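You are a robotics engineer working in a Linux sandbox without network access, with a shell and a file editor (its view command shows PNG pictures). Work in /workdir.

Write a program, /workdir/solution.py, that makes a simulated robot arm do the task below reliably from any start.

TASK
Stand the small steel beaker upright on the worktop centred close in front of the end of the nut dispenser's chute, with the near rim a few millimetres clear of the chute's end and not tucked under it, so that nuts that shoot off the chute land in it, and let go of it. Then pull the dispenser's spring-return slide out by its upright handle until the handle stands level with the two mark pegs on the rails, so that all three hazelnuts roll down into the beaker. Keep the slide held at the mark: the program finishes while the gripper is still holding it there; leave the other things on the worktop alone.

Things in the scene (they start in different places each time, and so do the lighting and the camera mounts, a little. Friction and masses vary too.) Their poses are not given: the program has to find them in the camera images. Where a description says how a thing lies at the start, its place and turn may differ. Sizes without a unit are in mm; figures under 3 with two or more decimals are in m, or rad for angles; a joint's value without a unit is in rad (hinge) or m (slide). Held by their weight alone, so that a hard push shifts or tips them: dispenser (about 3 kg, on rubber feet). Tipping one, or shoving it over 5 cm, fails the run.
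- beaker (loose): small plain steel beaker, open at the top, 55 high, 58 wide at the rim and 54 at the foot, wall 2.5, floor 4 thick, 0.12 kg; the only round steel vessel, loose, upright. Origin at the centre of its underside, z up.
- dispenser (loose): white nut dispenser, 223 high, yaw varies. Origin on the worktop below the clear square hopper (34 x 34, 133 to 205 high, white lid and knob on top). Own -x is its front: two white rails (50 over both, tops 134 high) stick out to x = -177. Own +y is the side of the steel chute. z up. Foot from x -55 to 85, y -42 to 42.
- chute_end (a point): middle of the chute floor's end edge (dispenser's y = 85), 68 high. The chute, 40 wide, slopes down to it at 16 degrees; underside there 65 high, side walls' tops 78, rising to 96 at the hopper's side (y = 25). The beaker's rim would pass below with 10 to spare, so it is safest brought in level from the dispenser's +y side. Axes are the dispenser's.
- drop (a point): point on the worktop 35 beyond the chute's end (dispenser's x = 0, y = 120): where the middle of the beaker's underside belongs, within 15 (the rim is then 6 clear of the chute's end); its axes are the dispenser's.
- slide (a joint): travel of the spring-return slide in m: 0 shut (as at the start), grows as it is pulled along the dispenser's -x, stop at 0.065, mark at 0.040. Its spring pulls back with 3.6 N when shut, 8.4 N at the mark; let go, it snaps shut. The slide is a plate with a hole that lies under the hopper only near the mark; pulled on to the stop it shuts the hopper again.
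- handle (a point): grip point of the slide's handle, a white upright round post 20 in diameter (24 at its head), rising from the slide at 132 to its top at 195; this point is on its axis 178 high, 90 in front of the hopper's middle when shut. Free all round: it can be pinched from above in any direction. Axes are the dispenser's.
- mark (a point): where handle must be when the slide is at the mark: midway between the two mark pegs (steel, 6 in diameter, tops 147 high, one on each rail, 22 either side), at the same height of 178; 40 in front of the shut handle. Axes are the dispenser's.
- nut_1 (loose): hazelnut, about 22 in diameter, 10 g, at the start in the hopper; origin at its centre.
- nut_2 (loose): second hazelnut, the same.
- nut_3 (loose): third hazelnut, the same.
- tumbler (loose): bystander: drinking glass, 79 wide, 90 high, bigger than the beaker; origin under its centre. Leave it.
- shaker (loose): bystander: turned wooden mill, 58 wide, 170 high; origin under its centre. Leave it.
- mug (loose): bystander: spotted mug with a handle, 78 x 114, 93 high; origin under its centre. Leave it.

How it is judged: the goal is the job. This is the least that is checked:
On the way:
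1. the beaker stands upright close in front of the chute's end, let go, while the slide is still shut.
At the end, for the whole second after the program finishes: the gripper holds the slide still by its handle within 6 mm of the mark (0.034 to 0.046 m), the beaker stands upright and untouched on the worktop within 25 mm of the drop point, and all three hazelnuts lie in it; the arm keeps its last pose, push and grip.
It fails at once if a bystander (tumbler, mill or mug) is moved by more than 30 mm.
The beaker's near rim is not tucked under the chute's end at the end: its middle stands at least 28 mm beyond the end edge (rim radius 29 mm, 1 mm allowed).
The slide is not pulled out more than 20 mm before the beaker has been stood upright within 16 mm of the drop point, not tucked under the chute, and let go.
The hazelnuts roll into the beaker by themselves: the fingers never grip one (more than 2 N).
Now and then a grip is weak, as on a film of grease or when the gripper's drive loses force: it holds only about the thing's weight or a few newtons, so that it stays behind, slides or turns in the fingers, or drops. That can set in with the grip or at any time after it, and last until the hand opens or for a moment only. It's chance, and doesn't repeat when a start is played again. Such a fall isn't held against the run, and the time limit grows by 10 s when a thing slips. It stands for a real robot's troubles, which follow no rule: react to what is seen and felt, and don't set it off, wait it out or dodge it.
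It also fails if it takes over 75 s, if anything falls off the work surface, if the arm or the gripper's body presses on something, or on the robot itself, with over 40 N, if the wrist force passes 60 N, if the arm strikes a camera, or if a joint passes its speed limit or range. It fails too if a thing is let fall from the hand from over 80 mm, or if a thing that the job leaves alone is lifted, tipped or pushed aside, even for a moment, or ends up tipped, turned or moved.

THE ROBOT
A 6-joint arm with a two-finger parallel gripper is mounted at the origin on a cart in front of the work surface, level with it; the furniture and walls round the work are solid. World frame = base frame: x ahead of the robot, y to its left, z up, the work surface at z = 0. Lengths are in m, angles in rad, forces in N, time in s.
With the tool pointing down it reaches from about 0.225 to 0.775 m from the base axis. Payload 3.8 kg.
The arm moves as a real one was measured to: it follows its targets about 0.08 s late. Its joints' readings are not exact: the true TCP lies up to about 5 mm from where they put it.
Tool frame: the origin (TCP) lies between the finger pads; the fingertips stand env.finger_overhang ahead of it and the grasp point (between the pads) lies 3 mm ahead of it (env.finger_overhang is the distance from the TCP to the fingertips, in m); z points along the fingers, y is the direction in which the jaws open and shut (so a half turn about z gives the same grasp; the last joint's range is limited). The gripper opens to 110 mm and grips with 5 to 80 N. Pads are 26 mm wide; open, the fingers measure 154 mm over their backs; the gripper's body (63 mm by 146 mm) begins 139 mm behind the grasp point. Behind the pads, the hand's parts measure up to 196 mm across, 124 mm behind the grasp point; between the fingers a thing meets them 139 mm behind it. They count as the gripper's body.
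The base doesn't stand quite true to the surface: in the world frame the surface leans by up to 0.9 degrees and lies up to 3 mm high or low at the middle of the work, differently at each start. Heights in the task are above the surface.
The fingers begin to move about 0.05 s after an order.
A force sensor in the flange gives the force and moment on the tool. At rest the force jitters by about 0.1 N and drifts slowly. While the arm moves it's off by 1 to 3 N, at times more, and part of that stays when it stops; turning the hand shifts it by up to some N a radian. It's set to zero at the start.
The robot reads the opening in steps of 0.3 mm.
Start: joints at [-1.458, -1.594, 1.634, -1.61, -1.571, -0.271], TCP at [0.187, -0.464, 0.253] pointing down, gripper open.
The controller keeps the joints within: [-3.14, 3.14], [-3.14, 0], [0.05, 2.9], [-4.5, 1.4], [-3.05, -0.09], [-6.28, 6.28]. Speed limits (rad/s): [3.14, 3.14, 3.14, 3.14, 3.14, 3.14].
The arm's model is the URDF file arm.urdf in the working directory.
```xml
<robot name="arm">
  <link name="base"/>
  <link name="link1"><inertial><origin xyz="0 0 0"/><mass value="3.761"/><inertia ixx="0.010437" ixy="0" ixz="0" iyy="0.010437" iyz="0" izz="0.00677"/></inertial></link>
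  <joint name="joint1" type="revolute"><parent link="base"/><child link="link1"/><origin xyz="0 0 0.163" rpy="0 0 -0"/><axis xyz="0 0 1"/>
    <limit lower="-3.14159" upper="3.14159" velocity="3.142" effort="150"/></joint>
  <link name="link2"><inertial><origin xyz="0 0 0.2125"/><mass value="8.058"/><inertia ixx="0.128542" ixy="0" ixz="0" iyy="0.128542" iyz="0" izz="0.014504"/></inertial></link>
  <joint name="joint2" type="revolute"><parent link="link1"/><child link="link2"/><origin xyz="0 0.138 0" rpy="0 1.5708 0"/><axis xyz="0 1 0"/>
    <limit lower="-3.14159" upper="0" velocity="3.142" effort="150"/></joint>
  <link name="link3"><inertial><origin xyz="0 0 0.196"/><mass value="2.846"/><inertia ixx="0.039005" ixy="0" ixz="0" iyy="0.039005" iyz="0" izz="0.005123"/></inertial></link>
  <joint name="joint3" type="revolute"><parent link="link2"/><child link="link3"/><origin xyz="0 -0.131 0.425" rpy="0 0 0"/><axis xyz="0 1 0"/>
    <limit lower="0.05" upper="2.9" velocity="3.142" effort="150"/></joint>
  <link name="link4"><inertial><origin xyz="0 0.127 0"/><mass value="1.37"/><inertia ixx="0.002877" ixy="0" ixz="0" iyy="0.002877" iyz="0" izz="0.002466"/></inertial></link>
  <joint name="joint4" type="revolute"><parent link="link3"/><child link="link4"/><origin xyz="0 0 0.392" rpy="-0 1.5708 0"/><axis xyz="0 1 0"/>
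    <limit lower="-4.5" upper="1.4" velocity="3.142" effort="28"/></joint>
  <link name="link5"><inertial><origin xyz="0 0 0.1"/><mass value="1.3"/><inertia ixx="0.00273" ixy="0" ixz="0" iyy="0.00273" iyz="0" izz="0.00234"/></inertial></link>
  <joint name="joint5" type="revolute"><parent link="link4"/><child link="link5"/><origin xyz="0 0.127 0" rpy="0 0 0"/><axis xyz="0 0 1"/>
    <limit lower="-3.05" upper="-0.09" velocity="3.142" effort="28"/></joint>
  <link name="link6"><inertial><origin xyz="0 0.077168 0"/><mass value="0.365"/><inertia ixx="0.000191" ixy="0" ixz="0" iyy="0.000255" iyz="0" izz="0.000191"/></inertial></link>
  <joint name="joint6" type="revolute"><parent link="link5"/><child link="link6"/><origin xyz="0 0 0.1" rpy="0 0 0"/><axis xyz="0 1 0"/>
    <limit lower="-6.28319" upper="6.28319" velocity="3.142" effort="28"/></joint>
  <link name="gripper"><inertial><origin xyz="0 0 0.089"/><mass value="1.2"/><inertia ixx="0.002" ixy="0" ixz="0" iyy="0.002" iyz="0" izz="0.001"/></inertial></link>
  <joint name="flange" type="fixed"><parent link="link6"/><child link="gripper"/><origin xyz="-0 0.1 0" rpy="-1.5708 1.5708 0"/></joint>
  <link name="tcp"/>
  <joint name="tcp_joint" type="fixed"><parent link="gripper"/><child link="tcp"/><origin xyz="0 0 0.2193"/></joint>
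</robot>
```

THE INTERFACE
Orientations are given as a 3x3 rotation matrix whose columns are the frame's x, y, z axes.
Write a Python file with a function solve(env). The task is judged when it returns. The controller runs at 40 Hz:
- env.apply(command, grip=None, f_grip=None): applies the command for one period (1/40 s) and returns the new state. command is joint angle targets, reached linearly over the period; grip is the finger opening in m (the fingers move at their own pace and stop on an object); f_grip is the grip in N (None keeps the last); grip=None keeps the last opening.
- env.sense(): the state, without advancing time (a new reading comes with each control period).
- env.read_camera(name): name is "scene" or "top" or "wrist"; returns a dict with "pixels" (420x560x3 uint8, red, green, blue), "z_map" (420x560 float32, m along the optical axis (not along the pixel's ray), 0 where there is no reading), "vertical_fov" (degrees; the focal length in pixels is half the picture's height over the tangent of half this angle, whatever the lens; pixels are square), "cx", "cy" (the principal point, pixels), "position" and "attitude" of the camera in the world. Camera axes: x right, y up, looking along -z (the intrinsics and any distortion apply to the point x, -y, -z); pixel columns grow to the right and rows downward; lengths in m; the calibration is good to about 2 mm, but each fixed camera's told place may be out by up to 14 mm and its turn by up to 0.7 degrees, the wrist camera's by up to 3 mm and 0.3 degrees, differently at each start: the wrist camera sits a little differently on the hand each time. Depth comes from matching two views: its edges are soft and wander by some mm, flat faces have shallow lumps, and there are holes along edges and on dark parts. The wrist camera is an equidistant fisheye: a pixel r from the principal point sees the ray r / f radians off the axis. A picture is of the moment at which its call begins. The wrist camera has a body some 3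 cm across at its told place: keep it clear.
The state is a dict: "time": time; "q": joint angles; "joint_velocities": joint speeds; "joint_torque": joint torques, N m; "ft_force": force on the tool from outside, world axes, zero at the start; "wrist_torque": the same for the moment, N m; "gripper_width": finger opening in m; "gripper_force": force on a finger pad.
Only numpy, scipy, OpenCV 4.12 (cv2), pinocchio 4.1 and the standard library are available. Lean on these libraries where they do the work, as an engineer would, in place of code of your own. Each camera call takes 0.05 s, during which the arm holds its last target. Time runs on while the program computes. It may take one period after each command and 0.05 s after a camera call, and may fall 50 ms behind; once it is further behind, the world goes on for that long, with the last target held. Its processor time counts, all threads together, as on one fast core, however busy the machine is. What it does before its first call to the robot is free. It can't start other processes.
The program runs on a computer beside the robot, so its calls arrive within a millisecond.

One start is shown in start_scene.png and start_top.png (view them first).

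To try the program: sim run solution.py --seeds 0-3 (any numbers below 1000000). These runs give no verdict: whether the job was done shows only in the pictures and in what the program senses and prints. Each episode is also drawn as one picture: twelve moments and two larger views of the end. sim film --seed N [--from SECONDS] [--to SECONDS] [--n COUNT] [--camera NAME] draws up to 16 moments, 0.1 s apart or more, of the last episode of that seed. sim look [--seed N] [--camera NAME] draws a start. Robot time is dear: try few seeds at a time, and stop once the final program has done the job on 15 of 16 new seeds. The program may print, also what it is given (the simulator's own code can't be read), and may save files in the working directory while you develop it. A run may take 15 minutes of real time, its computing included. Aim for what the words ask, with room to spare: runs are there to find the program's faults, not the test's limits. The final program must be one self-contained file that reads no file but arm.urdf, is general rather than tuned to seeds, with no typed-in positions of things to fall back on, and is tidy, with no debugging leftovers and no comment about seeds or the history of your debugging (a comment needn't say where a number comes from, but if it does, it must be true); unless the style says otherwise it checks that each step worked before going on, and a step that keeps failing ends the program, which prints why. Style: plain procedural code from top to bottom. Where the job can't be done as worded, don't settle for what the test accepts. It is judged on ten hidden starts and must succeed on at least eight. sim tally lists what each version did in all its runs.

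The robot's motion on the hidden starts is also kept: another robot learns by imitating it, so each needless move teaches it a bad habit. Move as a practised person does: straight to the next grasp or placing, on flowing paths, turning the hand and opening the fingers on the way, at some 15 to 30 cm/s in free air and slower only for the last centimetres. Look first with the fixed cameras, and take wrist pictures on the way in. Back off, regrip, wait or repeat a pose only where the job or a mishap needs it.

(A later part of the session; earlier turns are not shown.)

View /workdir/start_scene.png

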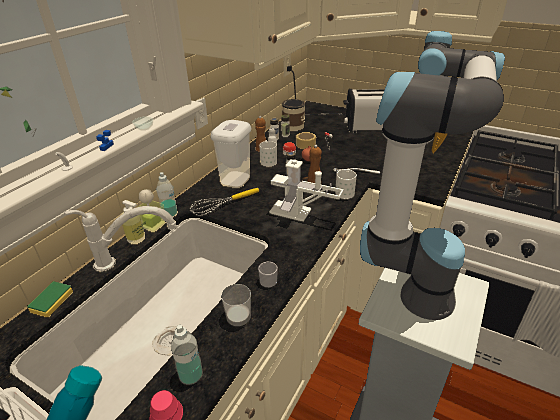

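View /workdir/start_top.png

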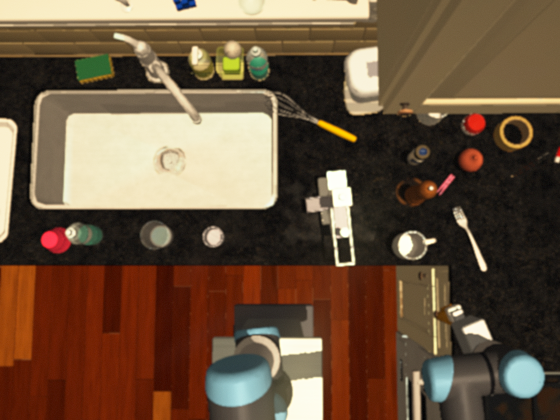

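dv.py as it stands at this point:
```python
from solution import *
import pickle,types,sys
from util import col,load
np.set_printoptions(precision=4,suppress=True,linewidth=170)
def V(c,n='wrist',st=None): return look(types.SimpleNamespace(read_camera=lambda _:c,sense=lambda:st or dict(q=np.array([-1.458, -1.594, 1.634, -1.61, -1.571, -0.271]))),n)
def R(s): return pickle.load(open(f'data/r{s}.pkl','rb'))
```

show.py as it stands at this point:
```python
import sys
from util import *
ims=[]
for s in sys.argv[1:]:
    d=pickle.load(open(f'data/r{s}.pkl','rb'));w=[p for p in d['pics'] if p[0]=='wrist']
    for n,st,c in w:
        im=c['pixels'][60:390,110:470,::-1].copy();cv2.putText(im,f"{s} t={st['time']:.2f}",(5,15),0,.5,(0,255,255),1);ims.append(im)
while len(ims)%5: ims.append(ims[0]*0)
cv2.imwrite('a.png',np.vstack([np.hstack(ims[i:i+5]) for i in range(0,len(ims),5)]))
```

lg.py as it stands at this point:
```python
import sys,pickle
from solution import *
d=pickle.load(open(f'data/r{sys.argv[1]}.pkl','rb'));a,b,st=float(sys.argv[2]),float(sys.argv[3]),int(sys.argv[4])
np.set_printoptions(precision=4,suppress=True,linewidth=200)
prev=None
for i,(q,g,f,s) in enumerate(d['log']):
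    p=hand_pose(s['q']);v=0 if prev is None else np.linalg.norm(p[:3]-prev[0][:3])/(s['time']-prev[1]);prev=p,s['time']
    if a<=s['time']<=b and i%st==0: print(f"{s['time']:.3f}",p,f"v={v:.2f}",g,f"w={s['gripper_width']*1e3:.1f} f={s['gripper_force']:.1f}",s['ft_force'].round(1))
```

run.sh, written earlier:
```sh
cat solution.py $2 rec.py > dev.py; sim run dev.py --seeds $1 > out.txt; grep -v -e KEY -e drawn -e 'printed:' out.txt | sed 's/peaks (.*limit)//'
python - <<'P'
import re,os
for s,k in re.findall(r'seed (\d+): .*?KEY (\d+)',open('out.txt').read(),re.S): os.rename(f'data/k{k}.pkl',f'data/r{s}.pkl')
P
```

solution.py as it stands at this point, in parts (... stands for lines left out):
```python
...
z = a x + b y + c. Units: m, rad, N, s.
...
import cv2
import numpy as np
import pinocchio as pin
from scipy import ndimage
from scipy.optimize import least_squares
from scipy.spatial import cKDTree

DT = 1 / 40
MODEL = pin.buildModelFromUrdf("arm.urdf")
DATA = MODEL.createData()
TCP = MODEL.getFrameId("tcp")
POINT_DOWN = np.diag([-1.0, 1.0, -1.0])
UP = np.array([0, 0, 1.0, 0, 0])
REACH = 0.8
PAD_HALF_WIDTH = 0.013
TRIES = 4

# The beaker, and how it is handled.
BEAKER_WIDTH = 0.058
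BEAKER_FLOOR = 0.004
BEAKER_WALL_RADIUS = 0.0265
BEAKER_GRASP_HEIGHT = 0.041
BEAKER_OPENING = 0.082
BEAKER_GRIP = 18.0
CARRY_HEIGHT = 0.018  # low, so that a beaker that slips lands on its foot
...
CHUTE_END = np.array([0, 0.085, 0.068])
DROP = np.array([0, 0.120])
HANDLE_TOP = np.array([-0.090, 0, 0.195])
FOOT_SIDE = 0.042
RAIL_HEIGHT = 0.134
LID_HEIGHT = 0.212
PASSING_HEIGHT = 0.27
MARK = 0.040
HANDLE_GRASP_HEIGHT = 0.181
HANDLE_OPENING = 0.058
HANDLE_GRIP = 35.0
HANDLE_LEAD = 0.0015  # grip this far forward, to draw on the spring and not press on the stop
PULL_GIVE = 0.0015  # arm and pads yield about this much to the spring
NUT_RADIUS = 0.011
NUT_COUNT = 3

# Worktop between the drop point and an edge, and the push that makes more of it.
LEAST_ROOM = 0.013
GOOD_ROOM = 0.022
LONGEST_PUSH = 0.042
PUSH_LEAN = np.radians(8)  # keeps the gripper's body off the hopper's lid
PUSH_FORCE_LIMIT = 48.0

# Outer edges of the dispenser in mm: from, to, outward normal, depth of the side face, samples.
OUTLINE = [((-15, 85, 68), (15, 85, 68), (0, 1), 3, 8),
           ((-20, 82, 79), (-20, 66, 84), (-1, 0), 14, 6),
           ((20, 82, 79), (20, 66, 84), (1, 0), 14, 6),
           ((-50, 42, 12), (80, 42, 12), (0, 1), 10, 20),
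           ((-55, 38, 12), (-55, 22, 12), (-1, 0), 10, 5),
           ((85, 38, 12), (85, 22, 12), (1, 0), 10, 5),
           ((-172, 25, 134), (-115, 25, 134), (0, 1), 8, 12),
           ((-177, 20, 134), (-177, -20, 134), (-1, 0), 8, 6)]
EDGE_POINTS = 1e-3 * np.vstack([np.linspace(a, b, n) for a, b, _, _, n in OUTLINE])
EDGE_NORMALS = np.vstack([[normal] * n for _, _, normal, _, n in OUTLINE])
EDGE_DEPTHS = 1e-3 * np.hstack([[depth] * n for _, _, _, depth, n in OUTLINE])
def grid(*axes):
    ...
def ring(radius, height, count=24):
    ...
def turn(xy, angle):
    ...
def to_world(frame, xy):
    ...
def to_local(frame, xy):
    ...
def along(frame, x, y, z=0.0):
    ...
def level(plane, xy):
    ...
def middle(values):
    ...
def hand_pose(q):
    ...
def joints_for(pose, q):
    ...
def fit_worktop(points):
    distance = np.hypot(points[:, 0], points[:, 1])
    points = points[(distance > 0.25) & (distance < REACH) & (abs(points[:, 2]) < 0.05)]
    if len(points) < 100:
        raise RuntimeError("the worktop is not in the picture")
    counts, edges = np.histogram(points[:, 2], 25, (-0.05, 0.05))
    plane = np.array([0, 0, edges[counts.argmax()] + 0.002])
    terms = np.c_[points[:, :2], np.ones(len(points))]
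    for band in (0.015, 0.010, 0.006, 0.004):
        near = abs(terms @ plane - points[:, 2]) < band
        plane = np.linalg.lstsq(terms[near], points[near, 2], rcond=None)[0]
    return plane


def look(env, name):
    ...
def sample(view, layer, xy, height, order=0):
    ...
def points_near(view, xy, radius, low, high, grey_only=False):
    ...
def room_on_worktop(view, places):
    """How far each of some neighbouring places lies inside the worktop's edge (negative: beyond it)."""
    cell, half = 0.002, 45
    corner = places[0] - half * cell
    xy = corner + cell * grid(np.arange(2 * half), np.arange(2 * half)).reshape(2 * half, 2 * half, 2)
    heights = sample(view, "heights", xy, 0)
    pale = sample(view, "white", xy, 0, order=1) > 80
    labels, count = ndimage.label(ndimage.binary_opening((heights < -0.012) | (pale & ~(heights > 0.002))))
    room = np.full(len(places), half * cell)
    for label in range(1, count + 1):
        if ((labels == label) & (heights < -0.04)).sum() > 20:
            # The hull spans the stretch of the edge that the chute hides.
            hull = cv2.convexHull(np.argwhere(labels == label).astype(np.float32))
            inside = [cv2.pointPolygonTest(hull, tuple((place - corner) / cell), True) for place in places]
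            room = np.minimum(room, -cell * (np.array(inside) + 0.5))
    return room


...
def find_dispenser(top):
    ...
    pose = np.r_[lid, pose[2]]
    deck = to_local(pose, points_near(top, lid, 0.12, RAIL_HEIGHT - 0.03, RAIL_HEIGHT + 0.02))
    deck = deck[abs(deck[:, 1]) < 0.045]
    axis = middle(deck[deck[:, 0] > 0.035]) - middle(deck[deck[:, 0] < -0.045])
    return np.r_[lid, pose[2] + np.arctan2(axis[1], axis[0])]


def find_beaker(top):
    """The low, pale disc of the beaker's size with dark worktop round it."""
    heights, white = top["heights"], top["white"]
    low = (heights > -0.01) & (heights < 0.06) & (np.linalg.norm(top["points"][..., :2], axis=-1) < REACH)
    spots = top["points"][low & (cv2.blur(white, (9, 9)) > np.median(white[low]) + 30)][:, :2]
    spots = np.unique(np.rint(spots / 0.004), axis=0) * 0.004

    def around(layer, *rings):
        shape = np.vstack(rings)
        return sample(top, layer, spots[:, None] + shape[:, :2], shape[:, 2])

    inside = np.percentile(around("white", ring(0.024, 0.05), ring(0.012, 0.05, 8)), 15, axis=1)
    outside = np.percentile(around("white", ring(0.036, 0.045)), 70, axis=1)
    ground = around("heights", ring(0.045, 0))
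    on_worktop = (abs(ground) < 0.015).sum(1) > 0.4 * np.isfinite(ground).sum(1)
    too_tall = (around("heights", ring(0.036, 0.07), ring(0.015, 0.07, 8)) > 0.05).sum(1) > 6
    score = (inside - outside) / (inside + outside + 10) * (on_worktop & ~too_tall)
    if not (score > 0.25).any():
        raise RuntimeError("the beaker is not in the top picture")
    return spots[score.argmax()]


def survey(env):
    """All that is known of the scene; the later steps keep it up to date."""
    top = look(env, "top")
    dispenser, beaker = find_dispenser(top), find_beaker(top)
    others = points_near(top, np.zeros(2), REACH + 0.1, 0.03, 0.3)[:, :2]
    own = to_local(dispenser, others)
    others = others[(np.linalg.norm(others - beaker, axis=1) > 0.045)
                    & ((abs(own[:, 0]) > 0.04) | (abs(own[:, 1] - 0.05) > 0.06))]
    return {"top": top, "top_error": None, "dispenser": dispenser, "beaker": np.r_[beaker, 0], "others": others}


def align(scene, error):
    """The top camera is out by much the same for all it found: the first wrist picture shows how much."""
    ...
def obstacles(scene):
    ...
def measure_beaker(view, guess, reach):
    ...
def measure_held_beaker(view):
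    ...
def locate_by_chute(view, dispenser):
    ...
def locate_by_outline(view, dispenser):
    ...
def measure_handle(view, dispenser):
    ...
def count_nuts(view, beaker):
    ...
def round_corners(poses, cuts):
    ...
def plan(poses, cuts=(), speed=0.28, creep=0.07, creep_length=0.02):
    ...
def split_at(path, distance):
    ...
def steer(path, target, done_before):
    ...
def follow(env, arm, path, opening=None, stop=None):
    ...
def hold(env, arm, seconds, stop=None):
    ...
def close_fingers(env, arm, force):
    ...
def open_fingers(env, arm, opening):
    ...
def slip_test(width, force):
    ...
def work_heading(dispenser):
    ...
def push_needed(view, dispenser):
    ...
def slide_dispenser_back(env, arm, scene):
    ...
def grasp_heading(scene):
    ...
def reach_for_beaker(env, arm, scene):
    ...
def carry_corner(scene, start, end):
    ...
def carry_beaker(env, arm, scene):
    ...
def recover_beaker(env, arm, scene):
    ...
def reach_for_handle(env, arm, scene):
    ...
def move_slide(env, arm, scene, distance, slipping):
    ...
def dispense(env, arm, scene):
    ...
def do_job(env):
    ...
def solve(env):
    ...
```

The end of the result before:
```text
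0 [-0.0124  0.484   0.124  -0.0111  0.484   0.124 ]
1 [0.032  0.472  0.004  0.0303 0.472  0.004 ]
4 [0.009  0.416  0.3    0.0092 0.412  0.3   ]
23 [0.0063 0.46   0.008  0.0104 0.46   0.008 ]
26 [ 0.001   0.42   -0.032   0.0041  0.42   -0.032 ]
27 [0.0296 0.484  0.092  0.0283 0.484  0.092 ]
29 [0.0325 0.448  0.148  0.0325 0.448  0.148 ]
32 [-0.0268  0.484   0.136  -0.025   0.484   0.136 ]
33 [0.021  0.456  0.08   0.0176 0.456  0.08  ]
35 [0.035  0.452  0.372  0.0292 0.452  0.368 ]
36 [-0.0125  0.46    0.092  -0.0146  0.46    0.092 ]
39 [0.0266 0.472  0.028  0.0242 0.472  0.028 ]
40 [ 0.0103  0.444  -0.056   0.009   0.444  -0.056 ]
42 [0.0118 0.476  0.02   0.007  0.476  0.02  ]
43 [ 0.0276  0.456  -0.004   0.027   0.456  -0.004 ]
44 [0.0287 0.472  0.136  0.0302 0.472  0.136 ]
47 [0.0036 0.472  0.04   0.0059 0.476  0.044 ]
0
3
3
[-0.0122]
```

```bash
cd /workdir; sed -i 's/-cell \* (np.array(inside) + 0.5))/-cell * np.array(inside))/; s/^LEAST_ROOM = 0.013/LEAST_ROOM = 0.011/' solution.py; cat > t11.py <<'E'
from dv import *
for s in range(48):
    d=load(s);top=V(d['top'],'top')
    heights, white = top["heights"], top["white"]
    low = (heights > -0.01) & (heights < 0.06) & (np.linalg.norm(top["points"][..., :2], axis=-1) < REACH)
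    dark=np.median(white[low])
    spots = top["points"][low & (cv2.blur(white, (9, 9)) > dark + 30)][:, :2]
    spots = np.unique(np.rint(spots / 0.003), axis=0) * 0.003
    def around(layer, *rings):
        shape = np.vstack(rings)
        return sample(top, layer, spots[:, None] + shape[:, :2], shape[:, 2])
    inside = np.percentile(around("white", ring(0.025, 0.05), ring(0.012, 0.05, 8)), 15, axis=1)
    outside = np.percentile(around("white", ring(0.037, 0.045)), 70, axis=1)
    ground = around("heights", ring(0.045, 0))
    on_worktop = (abs(ground) < 0.015).sum(1) > 0.4 * np.isfinite(ground).sum(1)
    tall = (around("heights", ring(0.033, 0.07),ring(.039,.07)) > 0.04).mean(1)
    score = (inside - outside) / (inside + outside + 10) * on_worktop
    o=[]
    sc=score.copy()
    for _ in range(3):
        b=sc.argmax();o+=[f'{spots[b]} s={sc[b]:.2f} t={tall[b]:.2f} in={inside[b]:.0f} out={outside[b]:.0f} |'];sc[np.linalg.norm(spots-spots[b],axis=1)<.04]=0
    print(s,dark,*o)
E
python t11.py
```

```text
0 20.0 [0.486 0.12 ] s=0.67 t=0.00 in=105 out=17 | [0.45  0.363] s=0.36 t=0.35 in=119 out=53 | [ 0.462 -0.393] s=0.25 t=0.65 in=195 out=116 |
1 21.0 [0.474 0.006] s=0.64 t=0.00 in=103 out=19 | [0.438 0.348] s=0.34 t=0.29 in=130 out=61 | [ 0.438 -0.384] s=0.15 t=0.33 in=122 out=88 |
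2 21.0 [0.489 0.084] s=0.66 t=0.00 in=101 out=17 | [0.471 0.369] s=0.43 t=0.46 in=121 out=45 | [0.447 0.633] s=0.15 t=0.25 in=32 out=22 |
3 21.0 [0.474 0.141] s=0.62 t=0.00 in=99 out=19 | [ 0.135 -0.141] s=0.38 t=0.00 in=217 out=96 | [ 0.468 -0.42 ] s=0.37 t=0.62 in=196 out=88 |
4 24.0 [0.414 0.3  ] s=0.61 t=0.00 in=123 out=26 | [ 0.444 -0.408] s=0.46 t=0.44 in=235 out=84 | [0.471 0.375] s=0.41 t=0.48 in=131 out=52 |
5 24.0 [0.477 0.102] s=0.65 t=0.00 in=137 out=25 | [0.45  0.372] s=0.42 t=0.50 in=132 out=51 | [ 0.432 -0.426] s=0.38 t=0.52 in=148 out=64 |
6 39.0 [0.444 0.138] s=0.53 t=0.00 in=153 out=43 | [0.42  0.339] s=0.37 t=0.48 in=139 out=61 | [ 0.459 -0.387] s=0.34 t=0.50 in=210 out=102 |
7 26.0 [0.462 0.048] s=0.64 t=0.00 in=132 out=25 | [0.48  0.357] s=0.43 t=0.42 in=142 out=53 | [ 0.435 -0.453] s=0.32 t=0.71 in=162 out=81 |
8 23.0 [0.411 0.144] s=0.72 t=0.00 in=136 out=18 | [0.435 0.333] s=0.43 t=0.42 in=132 out=50 | [ 0.474 -0.456] s=0.30 t=0.58 in=169 out=89 |
9 22.0 [0.465 0.222] s=0.62 t=0.00 in=111 out=22 | [0.492 0.336] s=0.40 t=0.48 in=127 out=51 | [ 0.438 -0.42 ] s=0.26 t=0.48 in=147 out=83 |
10 27.0 [0.417 0.261] s=0.53 t=0.00 in=112 out=31 | [0.414 0.39 ] s=0.30 t=0.31 in=122 out=64 | [ 0.429 -0.399] s=0.16 t=0.29 in=135 out=95 |
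11 20.0 [ 0.429 -0.036] s=0.69 t=0.00 in=122 out=18 | [0.432 0.336] s=0.38 t=0.27 in=121 out=52 | [ 0.405 -0.426] s=0.18 t=0.42 in=138 out=93 |
12 25.0 [0.486 0.177] s=0.65 t=0.00 in=127 out=23 | [ 0.462 -0.351] s=0.43 t=0.62 in=221 out=85 | [0.471 0.393] s=0.38 t=0.50 in=135 out=58 |
13 31.0 [0.483 0.225] s=0.49 t=0.00 in=126 out=40 | [0.486 0.315] s=0.32 t=0.21 in=134 out=67 | [ 0.474 -0.441] s=0.20 t=0.58 in=148 out=96 |
14 20.0 [0.417 0.147] s=0.67 t=0.00 in=108 out=17 | [0.42  0.396] s=0.36 t=0.29 in=120 out=54 | [ 0.477 -0.402] s=0.11 t=0.60 in=109 out=87 |
15 39.0 [0.423 0.006] s=0.58 t=0.00 in=154 out=37 | [ 0.429 -0.381] s=0.36 t=0.58 in=175 out=79 | [0.453 0.324] s=0.31 t=0.33 in=139 out=70 |
16 24.0 [0.435 0.066] s=0.66 t=0.00 in=124 out=21 | [0.429 0.324] s=0.40 t=0.23 in=136 out=55 | [ 0.429 -0.45 ] s=0.31 t=0.60 in=153 out=78 |
17 31.0 [0.441 0.291] s=0.42 t=0.00 in=116 out=44 | [0.417 0.384] s=0.36 t=0.31 in=135 out=60 | [ 0.408 -0.435] s=0.25 t=0.52 in=154 out=90 |
18 20.0 [0.462 0.285] s=0.61 t=0.00 in=103 out=21 | [0.474 0.411] s=0.37 t=0.54 in=114 out=50 | [ 0.489 -0.435] s=0.27 t=0.65 in=173 out=98 |
19 25.0 [0.483 0.204] s=0.47 t=0.00 in=119 out=40 | [0.462 0.348] s=0.34 t=0.54 in=127 out=59 | [ 0.486 -0.426] s=0.29 t=0.56 in=143 out=76 |
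20 25.0 [0.456 0.072] s=0.69 t=0.00 in=111 out=16 | [0.426 0.606] s=0.21 t=0.10 in=45 out=27 | [0.447 0.249] s=0.20 t=0.04 in=125 out=81 |
21 32.0 [0.429 0.111] s=0.48 t=0.00 in=119 out=38 | [0.474 0.363] s=0.33 t=0.27 in=145 out=71 | [ 0.432 -0.417] s=0.27 t=0.60 in=137 out=77 |
22 24.0 [ 0.426 -0.033] s=0.74 t=0.00 in=162 out=20 | [0.435 0.285] s=0.41 t=0.40 in=128 out=51 | [ 0.435 -0.456] s=0.38 t=0.42 in=204 out=89 |
23 21.0 [0.459 0.009] s=0.68 t=0.00 in=110 out=17 | [0.477 0.309] s=0.36 t=0.17 in=124 out=56 | [ 0.132 -0.075] s=0.11 t=0.25 in=236 out=188 |
24 28.0 [0.444 0.132] s=0.60 t=0.00 in=135 out=30 | [0.453 0.345] s=0.41 t=0.29 in=136 out=53 | [ 0.417 -0.438] s=0.35 t=0.46 in=160 out=74 |
25 30.0 [ 0.477 -0.051] s=0.47 t=0.00 in=99 out=33 | [0.432 0.381] s=0.29 t=0.35 in=136 out=73 | [0.423 0.621] s=0.06 t=0.19 in=37 out=32 |
26 28.0 [ 0.42  -0.033] s=0.63 t=0.00 in=147 out=29 | [0.426 0.372] s=0.35 t=0.46 in=133 out=61 | [ 0.471 -0.348] s=0.33 t=0.50 in=215 out=106 |
27 23.0 [0.486 0.093] s=0.66 t=0.00 in=139 out=24 | [0.447 0.306] s=0.35 t=0.29 in=146 out=67 | [ 0.432 -0.45 ] s=0.30 t=0.50 in=156 out=81 |
28 25.0 [0.474 0.114] s=0.68 t=0.00 in=153 out=25 | [0.414 0.375] s=0.36 t=0.27 in=146 out=66 | [ 0.42 -0.36] s=0.30 t=0.48 in=184 out=96 |
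29 19.0 [0.447 0.15 ] s=0.66 t=0.00 in=115 out=19 | [0.447 0.33 ] s=0.36 t=0.10 in=119 out=53 | [ 0.48  -0.468] s=0.26 t=0.67 in=134 out=76 |
30 26.0 [0.414 0.093] s=0.60 t=0.00 in=128 out=28 | [0.426 0.342] s=0.29 t=0.35 in=143 out=76 | [ 0.432 -0.426] s=0.18 t=0.77 in=124 out=85 |
31 24.0 [0.501 0.06 ] s=0.67 t=0.00 in=131 out=22 | [0.474 0.333] s=0.38 t=0.21 in=140 out=60 | [ 0.432 -0.42 ] s=0.25 t=0.75 in=123 out=72 |
32 26.0 [0.483 0.138] s=0.63 t=0.00 in=139 out=28 | [0.456 0.363] s=0.39 t=0.27 in=134 out=56 | [ 0.429 -0.432] s=0.38 t=0.62 in=157 out=68 |
33 24.0 [0.453 0.081] s=0.66 t=0.00 in=126 out=22 | [ 0.447 -0.399] s=0.28 t=0.44 in=170 out=94 | [0.441 0.27 ] s=0.27 t=0.17 in=134 out=74 |
34 42.0 [0.474 0.132] s=0.37 t=0.00 in=129 out=57 | [0.459 0.282] s=0.28 t=0.33 in=140 out=76 | [ 0.438 -0.405] s=0.27 t=0.65 in=166 out=94 |
35 35.0 [ 0.561 -0.075] s=0.40 t=0.00 in=132 out=54 | [0.45  0.369] s=0.37 t=0.40 in=140 out=62 | [ 0.471 -0.414] s=0.31 t=0.62 in=204 out=105 |
36 29.0 [0.459 0.09 ] s=0.54 t=0.00 in=129 out=35 | [0.432 0.363] s=0.37 t=0.48 in=131 out=57 | [ 0.432 -0.42 ] s=0.31 t=0.65 in=162 out=83 |
37 23.0 [0.456 0.216] s=0.63 t=0.00 in=106 out=20 | [0.423 0.357] s=0.44 t=0.40 in=132 out=48 | [ 0.489 -0.42 ] s=0.34 t=0.62 in=195 out=94 |
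38 32.0 [0.492 0.072] s=0.51 t=0.00 in=124 out=37 | [0.462 0.309] s=0.38 t=0.27 in=135 out=57 | [ 0.426 -0.384] s=0.23 t=0.52 in=230 out=143 |
39 23.0 [0.471 0.027] s=0.71 t=0.00 in=147 out=21 | [0.45  0.339] s=0.40 t=0.40 in=139 out=57 | [ 0.45  -0.414] s=0.32 t=0.35 in=210 out=104 |
40 31.0 [ 0.441 -0.057] s=0.54 t=0.00 in=130 out=35 | [0.45  0.312] s=0.36 t=0.42 in=140 out=63 | [ 0.459 -0.39 ] s=0.35 t=0.48 in=214 out=101 |
41 31.0 [0.408 0.186] s=0.60 t=0.00 in=108 out=23 | [0.444 0.348] s=0.37 t=0.52 in=117 out=51 | [ 0.465 -0.456] s=0.34 t=0.52 in=177 out=85 |
42 35.0 [0.477 0.021] s=0.46 t=0.00 in=137 out=47 | [0.435 0.276] s=0.33 t=0.29 in=129 out=63 | [ 0.483 -0.417] s=0.27 t=0.58 in=164 out=92 |
43 25.0 [ 0.456 -0.006] s=0.68 t=0.00 in=139 out=22 | [0.453 0.345] s=0.40 t=0.42 in=140 out=57 | [ 0.447 -0.402] s=0.31 t=0.38 in=167 out=86 |
44 21.0 [0.474 0.135] s=0.66 t=0.00 in=117 out=20 | [0.471 0.39 ] s=0.32 t=0.33 in=133 out=66 | [ 0.435 -0.366] s=0.17 t=0.31 in=122 out=86 |
45 21.0 [ 0.456 -0.027] s=0.64 t=0.00 in=101 out=18 | [0.435 0.27 ] s=0.34 t=0.21 in=110 out=51 | [ 0.447 -0.429] s=0.20 t=0.48 in=140 out=91 |
46 26.0 [0.474 0.237] s=0.67 t=0.00 in=142 out=24 | [0.417 0.315] s=0.41 t=0.40 in=147 out=59 | [ 0.438 -0.501] s=0.20 t=0.71 in=127 out=83 |
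47 25.0 [0.474 0.042] s=0.69 t=0.00 in=141 out=22 | [0.426 0.396] s=0.37 t=0.46 in=147 out=64 | [ 0.453 -0.423] s=0.32 t=0.67 in=218 out=110 |
```

```bash
cd /workdir; python - <<'E'
s=open('solution.py').read()
a=s.index('def find_beaker');b=s.index('def survey')
s=s[:a]+'''def find_beaker(top):
    """The low, pale disc of the beaker's size with plain dark worktop round it."""
    heights, white = top["heights"], top["white"]
    distance = np.linalg.norm(top["points"][..., :2], axis=-1)
    low = (heights > -0.01) & (heights < 0.06) & (distance > CART) & (distance < REACH)
    spots = top["points"][low & (cv2.blur(white, (9, 9)) > np.median(white[low]) + 30)][:, :2]
    spots = np.unique(np.rint(spots / 0.004), axis=0) * 0.004

    def around(layer, *rings):
        shape = np.vstack(rings)
        return sample(top, layer, spots[:, None] + shape[:, :2], shape[:, 2])

    def contrast(a, b):
        return np.maximum(a - b, 0) / (a + b + 10)

    inside = np.percentile(around("white", ring(0.024, 0.05), ring(0.012, 0.05, 8)), 15, axis=1)
    outside = np.percentile(around("white", ring(0.037, 0.045)), 65, axis=1)
    beyond = np.percentile(around("white", ring(0.056, 0.045)), 50, axis=1)
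    ground = around("heights", ring(0.045, 0))
    on_worktop = (abs(ground) < 0.015).sum(1) > 0.4 * np.isfinite(ground).sum(1)
    # The floor of a wider, taller vessel has more of that vessel round it.
    tall = (around("heights", ring(0.033, 0.07), ring(0.039, 0.07)) > 0.04).mean(1)
    score = on_worktop * (contrast(inside, outside) - contrast(outside, beyond) / 2 - tall)
    global DBG; DBG = spots, score
    if not (score > 0.15).any():
        raise RuntimeError("the beaker is not in the top picture")
    return spots[score.argmax()]


'''+s[b:]
s=s.replace('REACH = 0.8\n','REACH = 0.8\nCART = 0.25  # nearer to the base than this is the cart, not the worktop\n').replace('(distance > 0.25)','(distance > CART)')
open('solution.py','w').write(s)
E
cat > t11.py <<'E'
from dv import *
import solution
o=[]
for s in range(48):
  for n in('top','top2'):
    B=find_beaker(V(load(s)[n],'top'));sp,sc=solution.DBG;o.append((sc.max(),sc[np.linalg.norm(sp-B,axis=1)>.03].max(),s,*B))
o=np.array(o);print(o[np.argsort(o[:,0]-o[:,1])][:8],o[:,1].max())
E
python t11.py; sed -i '/global DBG/d' solution.py; bash run.sh 0,32,35,15
```

```text
[[ 0.3258  0.1608 34.      0.472   0.136 ]
 [ 0.3349  0.096  34.      0.472   0.132 ]
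 [ 0.3619  0.1198 17.      0.44    0.292 ]
 [ 0.3462  0.0772 35.      0.552  -0.08  ]
 [ 0.3446  0.0217 35.      0.56   -0.076 ]
 [ 0.527   0.1919 38.      0.492   0.072 ]
 [ 0.3562 -0.     17.      0.44    0.292 ]
 [ 0.477   0.1034 42.      0.476   0.02  ]] 0.1919257640838623
seed 0: ran (16.93 s, 0.06 s of it while the program computed)
  : {'wrist_N': 19.74, 'joint_speed': 0.27}
    room -0.012971490561523266
    The chute ends at the worktop's edge: sliding the dispenser back first.
    room -0.005494422557947561
    pushed 0.032 [ 0.0013 -0.0257] [0.0141]
    held [ 0.0036 -0.0014 -0.042 ]
    held [ 0.0034 -0.0014 -0.0421] corr [0.001  0.0007]
    beaker off [-2.6324 -0.6418] handle [-89.2981   0.1658] dyaw -0.03396921650498852
    short 2.0 3 0.019152000000000002
    short 2.1 3 0.019152000000000002
    Done: the nuts are in the beaker and the slide is held at the mark.
seed 32: ran (17.12 s, 0.07 s of it while the program computed)
  : {'wrist_N': 14.78, 'joint_speed': 0.28}
    room -0.026136384375718347
    The chute ends at the worktop's edge: sliding the dispenser back first.
    room -0.018000000000000002
    pushed 0.042 [ 0.0002 -0.035 ] [0.0115]
    held [ 0.0019  0.0002 -0.0411]
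    held [ 0.0016 -0.0001 -0.0411] corr [ 0.0004 -0.0015]
    beaker off [-1.8436 -0.7542] handle [-90.2998   1.357 ] dyaw -0.027604089957590006
    short -0.2 3 0.019152000000000002
    short -0.2 3 0.019152000000000002
    Done: the nuts are in the beaker and the slide is held at the mark.
seed 35: ran (10.74 s, 0.07 s of it while the program computed)
  : {'wrist_N': 10.01, 'joint_speed': 0.31}
    room 0.02674064223055712
    held [ 0.0007 -0.0011 -0.0412]
    held [ 0.0009 -0.0015 -0.0413] corr [-0.0012  0.0004]
    beaker off [-1.9091 -1.2365] handle [-89.5884  -0.03  ] dyaw 0.000967977987609725
    short 1.1 3 0.019494
    short 1.1 3 0.019494
    Done: the nuts are in the beaker and the slide is held at the mark.
seed 15: ran (11.67 s, 0.07 s of it while the program computed)
  : {'wrist_N': 10.01, 'joint_speed': 0.25}
    room 0.09
    held [ 0.0008  0.0023 -0.0408]
    held [ 0.0008  0.0024 -0.041 ] corr [-0.0029 -0.0026]
    beaker off [-2.3335  0.6917] handle [-89.4878   0.8285] dyaw -0.009600916948190985
    short 0.4 3 0.019152000000000002
    short 0.6 3 0.019152000000000002
    Done: the nuts are in the beaker and the slide is held at the mark.
4 run
```

View /workdir/pics/film_55_32.png

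```bash
cd /workdir; ls -t pics | head; python show.py 32 35; python lg.py 32 2.2 8.2 4
```

View /workdir/a.png

```text
The path /workdir/pics/film_55_32.png does not exist. Please provide a valid path.
```

```text
film_58_35.png
film_58_32.png
film_58_15.png
film_58_0.png
part_0_0.png
film_18_10.png
film_18_0.png
film_16_10.png
film_16_0.png
2.242 [ 0.504  -0.0894  0.2663  1.2538  0.1087] v=0.27 0.082 w=82.1 f=0.0 [3.1 5.  1.2]
2.342 [ 0.5215 -0.0686  0.267   1.389   0.1147] v=0.27 0.082 w=82.1 f=0.0 [3.5 6.1 0.3]
2.442 [ 0.5391 -0.0479  0.2678  1.5242  0.1207] v=0.27 0.082 w=82.1 f=0.0 [ 1.8  4.7 -0.2]
2.542 [ 0.5565 -0.0273  0.2685  1.6585  0.1267] v=0.27 0.082 w=82.1 f=0.0 [2.5 7.  0.4]
2.642 [ 0.5727 -0.009   0.2671  1.7805  0.1323] v=0.23 0.082 w=82.1 f=0.0 [ 1.8  7.7 -0.4]
2.742 [0.5853 0.0029 0.259  1.8709 0.1364] v=0.18 0.082 w=82.1 f=0.0 [1.3 6.1 0.4]
2.842 [0.594  0.0074 0.2438 1.9252 0.139 ] v=0.20 0.082 w=82.1 f=0.0 [1.  6.7 1.2]
2.992 [0.599  0.004  0.2187 1.9459 0.1397] v=0.15 None w=82.1 f=0.0 [1.  7.  2.9]
3.092 [ 0.6017 -0.0054  0.1957  1.9467  0.14  ] v=0.28 None w=82.1 f=0.0 [ 1.2  7.8 -0.3]
3.192 [ 0.6045 -0.0194  0.1703  1.9467  0.1396] v=0.29 None w=82.1 f=0.0 [ 0.1  5.2 -0.3]
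3.292 [ 0.6074 -0.0344  0.1451  1.9464  0.1397] v=0.29 None w=82.1 f=0.0 [-1.5  7.  -1.8]
3.392 [ 0.6098 -0.0462  0.1193  1.946   0.1398] v=0.28 None w=82.1 f=0.0 [0.7 5.5 0. ]
3.492 [ 0.6109 -0.0511  0.0938  1.9459  0.1395] v=0.24 None w=82.1 f=0.0 [-0.   3.8 -0.8]
3.592 [ 0.6111 -0.0521  0.0735  1.9462  0.1391] v=0.18 None w=82.1 f=0.0 [ 1.6  6.7 -2. ]
3.692 [ 0.6111 -0.0521  0.06    1.9464  0.139 ] v=0.11 None w=82.1 f=0.0 [ 0.4  6.4 -0.4]
3.792 [ 0.6113 -0.0521  0.0518  1.9464  0.1394] v=0.07 None w=82.1 f=0.0 [0.3 5.7 0.5]
3.892 [ 0.6113 -0.0521  0.045   1.9464  0.1395] v=0.06 None w=82.1 f=0.0 [ 1.5  6.  -0.5]
3.992 [ 0.6113 -0.0521  0.0401  1.9464  0.1394] v=0.04 None w=82.1 f=0.0 [ 0.3  6.  -0.1]
4.092 [ 0.6113 -0.0521  0.0385  1.9464  0.1394] v=0.01 None w=82.1 f=0.0 [ 0.4  5.7 -0.6]
4.192 [ 0.6114 -0.0522  0.0378  1.9463  0.1396] v=0.01 None w=82.1 f=0.0 [0.5 6.1 0. ]
4.292 [ 0.6114 -0.0522  0.0364  1.9463  0.1397] v=0.02 None w=82.1 f=0.0 [ 0.4  5.2 -0.2]
4.392 [ 0.6114 -0.0522  0.0349  1.9463  0.1396] v=0.01 None w=82.1 f=0.0 [0.7 4.8 0.1]
4.492 [ 0.6114 -0.0521  0.0334  1.9463  0.1396] v=0.02 None w=82.1 f=0.0 [0.2 4.7 0.3]
4.592 [ 0.6114 -0.0522  0.0319  1.9463  0.1396] v=0.01 None w=82.1 f=0.0 [ 0.1  5.4 -0.5]
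4.692 [ 0.6114 -0.0522  0.0304  1.9463  0.1396] v=0.02 None w=82.1 f=0.0 [ 0.7  5.2 -0.1]
4.792 [ 0.6114 -0.0521  0.0289  1.9463  0.1396] v=0.01 None w=82.1 f=0.0 [0.7 5.9 0.1]
4.892 [ 0.6114 -0.0522  0.0274  1.9463  0.1397] v=0.01 None w=82.1 f=1.0 [0.6 5.5 2.1]
4.992 [ 0.6116 -0.0523  0.0266  1.9462  0.1402] v=0.00 None w=82.1 f=4.0 [-1.3  5.9  7.6]
5.092 [ 0.6115 -0.0523  0.0276  1.9464  0.1398] v=0.02 None w=82.1 f=0.7 [0.  5.7 0.9]
5.192 [ 0.6124 -0.0542  0.0293  1.9465  0.1397] v=0.03 None w=82.1 f=0.0 [ 0.8  5.1 -0.4]
5.292 [ 0.6136 -0.0574  0.0295  1.9464  0.1397] v=0.03 None w=82.1 f=0.0 [ 1.   5.2 -0.6]
5.392 [ 0.615  -0.0606  0.0295  1.9464  0.1396] v=0.03 None w=82.1 f=0.0 [-0.   5.5 -0.8]
5.492 [ 0.6163 -0.0638  0.0295  1.9464  0.1396] v=0.03 None w=82.1 f=1.1 [-0.8  7.4  0.6]
5.592 [ 0.6173 -0.0657  0.0291  1.9477  0.1367] v=0.02 None w=82.1 f=5.9 [-4.4 16.4  4.2]
5.692 [ 0.6189 -0.0687  0.0292  1.9479  0.1369] v=0.03 None w=82.1 f=5.4 [-2.  16.1  2.2]
5.792 [ 0.6203 -0.0718  0.0292  1.948   0.1367] v=0.03 None w=82.1 f=6.2 [-2.3 17.   3.8]
5.892 [ 0.6216 -0.0749  0.0292  1.9479  0.1364] v=0.03 None w=82.1 f=6.7 [-4.2 17.9  4.2]
5.992 [ 0.6229 -0.0781  0.0292  1.9478  0.1364] v=0.04 None w=82.1 f=6.7 [-3.9 18.8  3.8]
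6.092 [ 0.6242 -0.0814  0.0292  1.9478  0.1364] v=0.03 None w=82.1 f=6.7 [-4.3 17.5  4.7]
6.192 [ 0.6256 -0.0846  0.0292  1.9478  0.1364] v=0.03 None w=82.1 f=6.8 [-4.4 17.6  5.2]
6.292 [ 0.627  -0.0878  0.0292  1.9478  0.1364] v=0.03 None w=82.1 f=6.8 [-4.5 18.8  5. ]
6.392 [ 0.6283 -0.091   0.0292  1.9478  0.1364] v=0.03 None w=82.1 f=6.8 [-4.3 18.7  4.7]
6.492 [ 0.6297 -0.0943  0.0292  1.9478  0.1364] v=0.03 None w=82.1 f=6.9 [-5.1 18.4  5.8]
6.592 [ 0.6309 -0.0972  0.0292  1.9477  0.1366] v=0.03 None w=82.1 f=6.4 [-4.6 17.1  5.1]
6.742 [ 0.6314 -0.0983  0.0292  1.9477  0.1365] v=0.00 0.082 w=82.1 f=6.6 [-4.  17.2  4.7]
6.842 [ 0.6311 -0.0981  0.03    1.9478  0.1362] v=0.02 0.082 w=82.1 f=4.3 [-0.1 15.1 -4.4]
6.942 [ 0.6304 -0.0977  0.0353  1.9472  0.1371] v=0.08 0.082 w=82.1 f=1.0 [-0.3  6.  -3. ]
7.042 [ 0.6297 -0.0959  0.0481  1.9464  0.1389] v=0.15 0.082 w=82.1 f=0.0 [ 0.5  5.7 -2.1]
7.142 [ 0.628  -0.0919  0.0672  1.9463  0.1389] v=0.22 0.082 w=82.1 f=0.0 [ 1.8  5.  -3.3]
7.242 [ 0.6259 -0.0867  0.0922  1.9463  0.1392] v=0.27 0.082 w=82.1 f=0.0 [ 2.2  4.8 -1.6]
7.342 [ 0.6232 -0.0804  0.1189  1.9463  0.1392] v=0.27 0.082 w=82.1 f=0.0 [1.2 4.9 0.9]
7.442 [ 0.6173 -0.0703  0.1404  1.9469  0.1354] v=0.23 0.082 w=82.1 f=0.0 [0.5 3.9 1.4]
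7.542 [ 0.6069 -0.0553  0.153   1.9485  0.1259] v=0.23 0.082 w=82.1 f=0.0 [1.8 3.8 0.5]
7.642 [ 0.5924 -0.0353  0.1575  1.9511  0.1114] v=0.27 0.082 w=82.1 f=0.0 [ 1.4  4.2 -1.1]
7.742 [ 0.5757 -0.013   0.1568  1.9544  0.0939] v=0.28 0.082 w=82.1 f=0.0 [ 1.5  5.3 -1.1]
7.892 [0.5556 0.0138 0.1556 1.9587 0.0734] v=0.13 0.082 w=82.1 f=0.0 [3.3 2.1 0.3]
7.992 [0.5418 0.032  0.1549 1.9603 0.059 ] v=0.27 0.082 w=82.1 f=0.0 [ 2.5  4.7 -1.1]
8.092 [0.5248 0.0545 0.1549 1.9636 0.0418] v=0.28 0.082 w=82.1 f=0.0 [1.2 6.2 0.2]
8.192 [0.5082 0.0764 0.1544 1.9667 0.0255] v=0.26 0.082 w=82.1 f=0.0 [0.3 5.  0.1]
```

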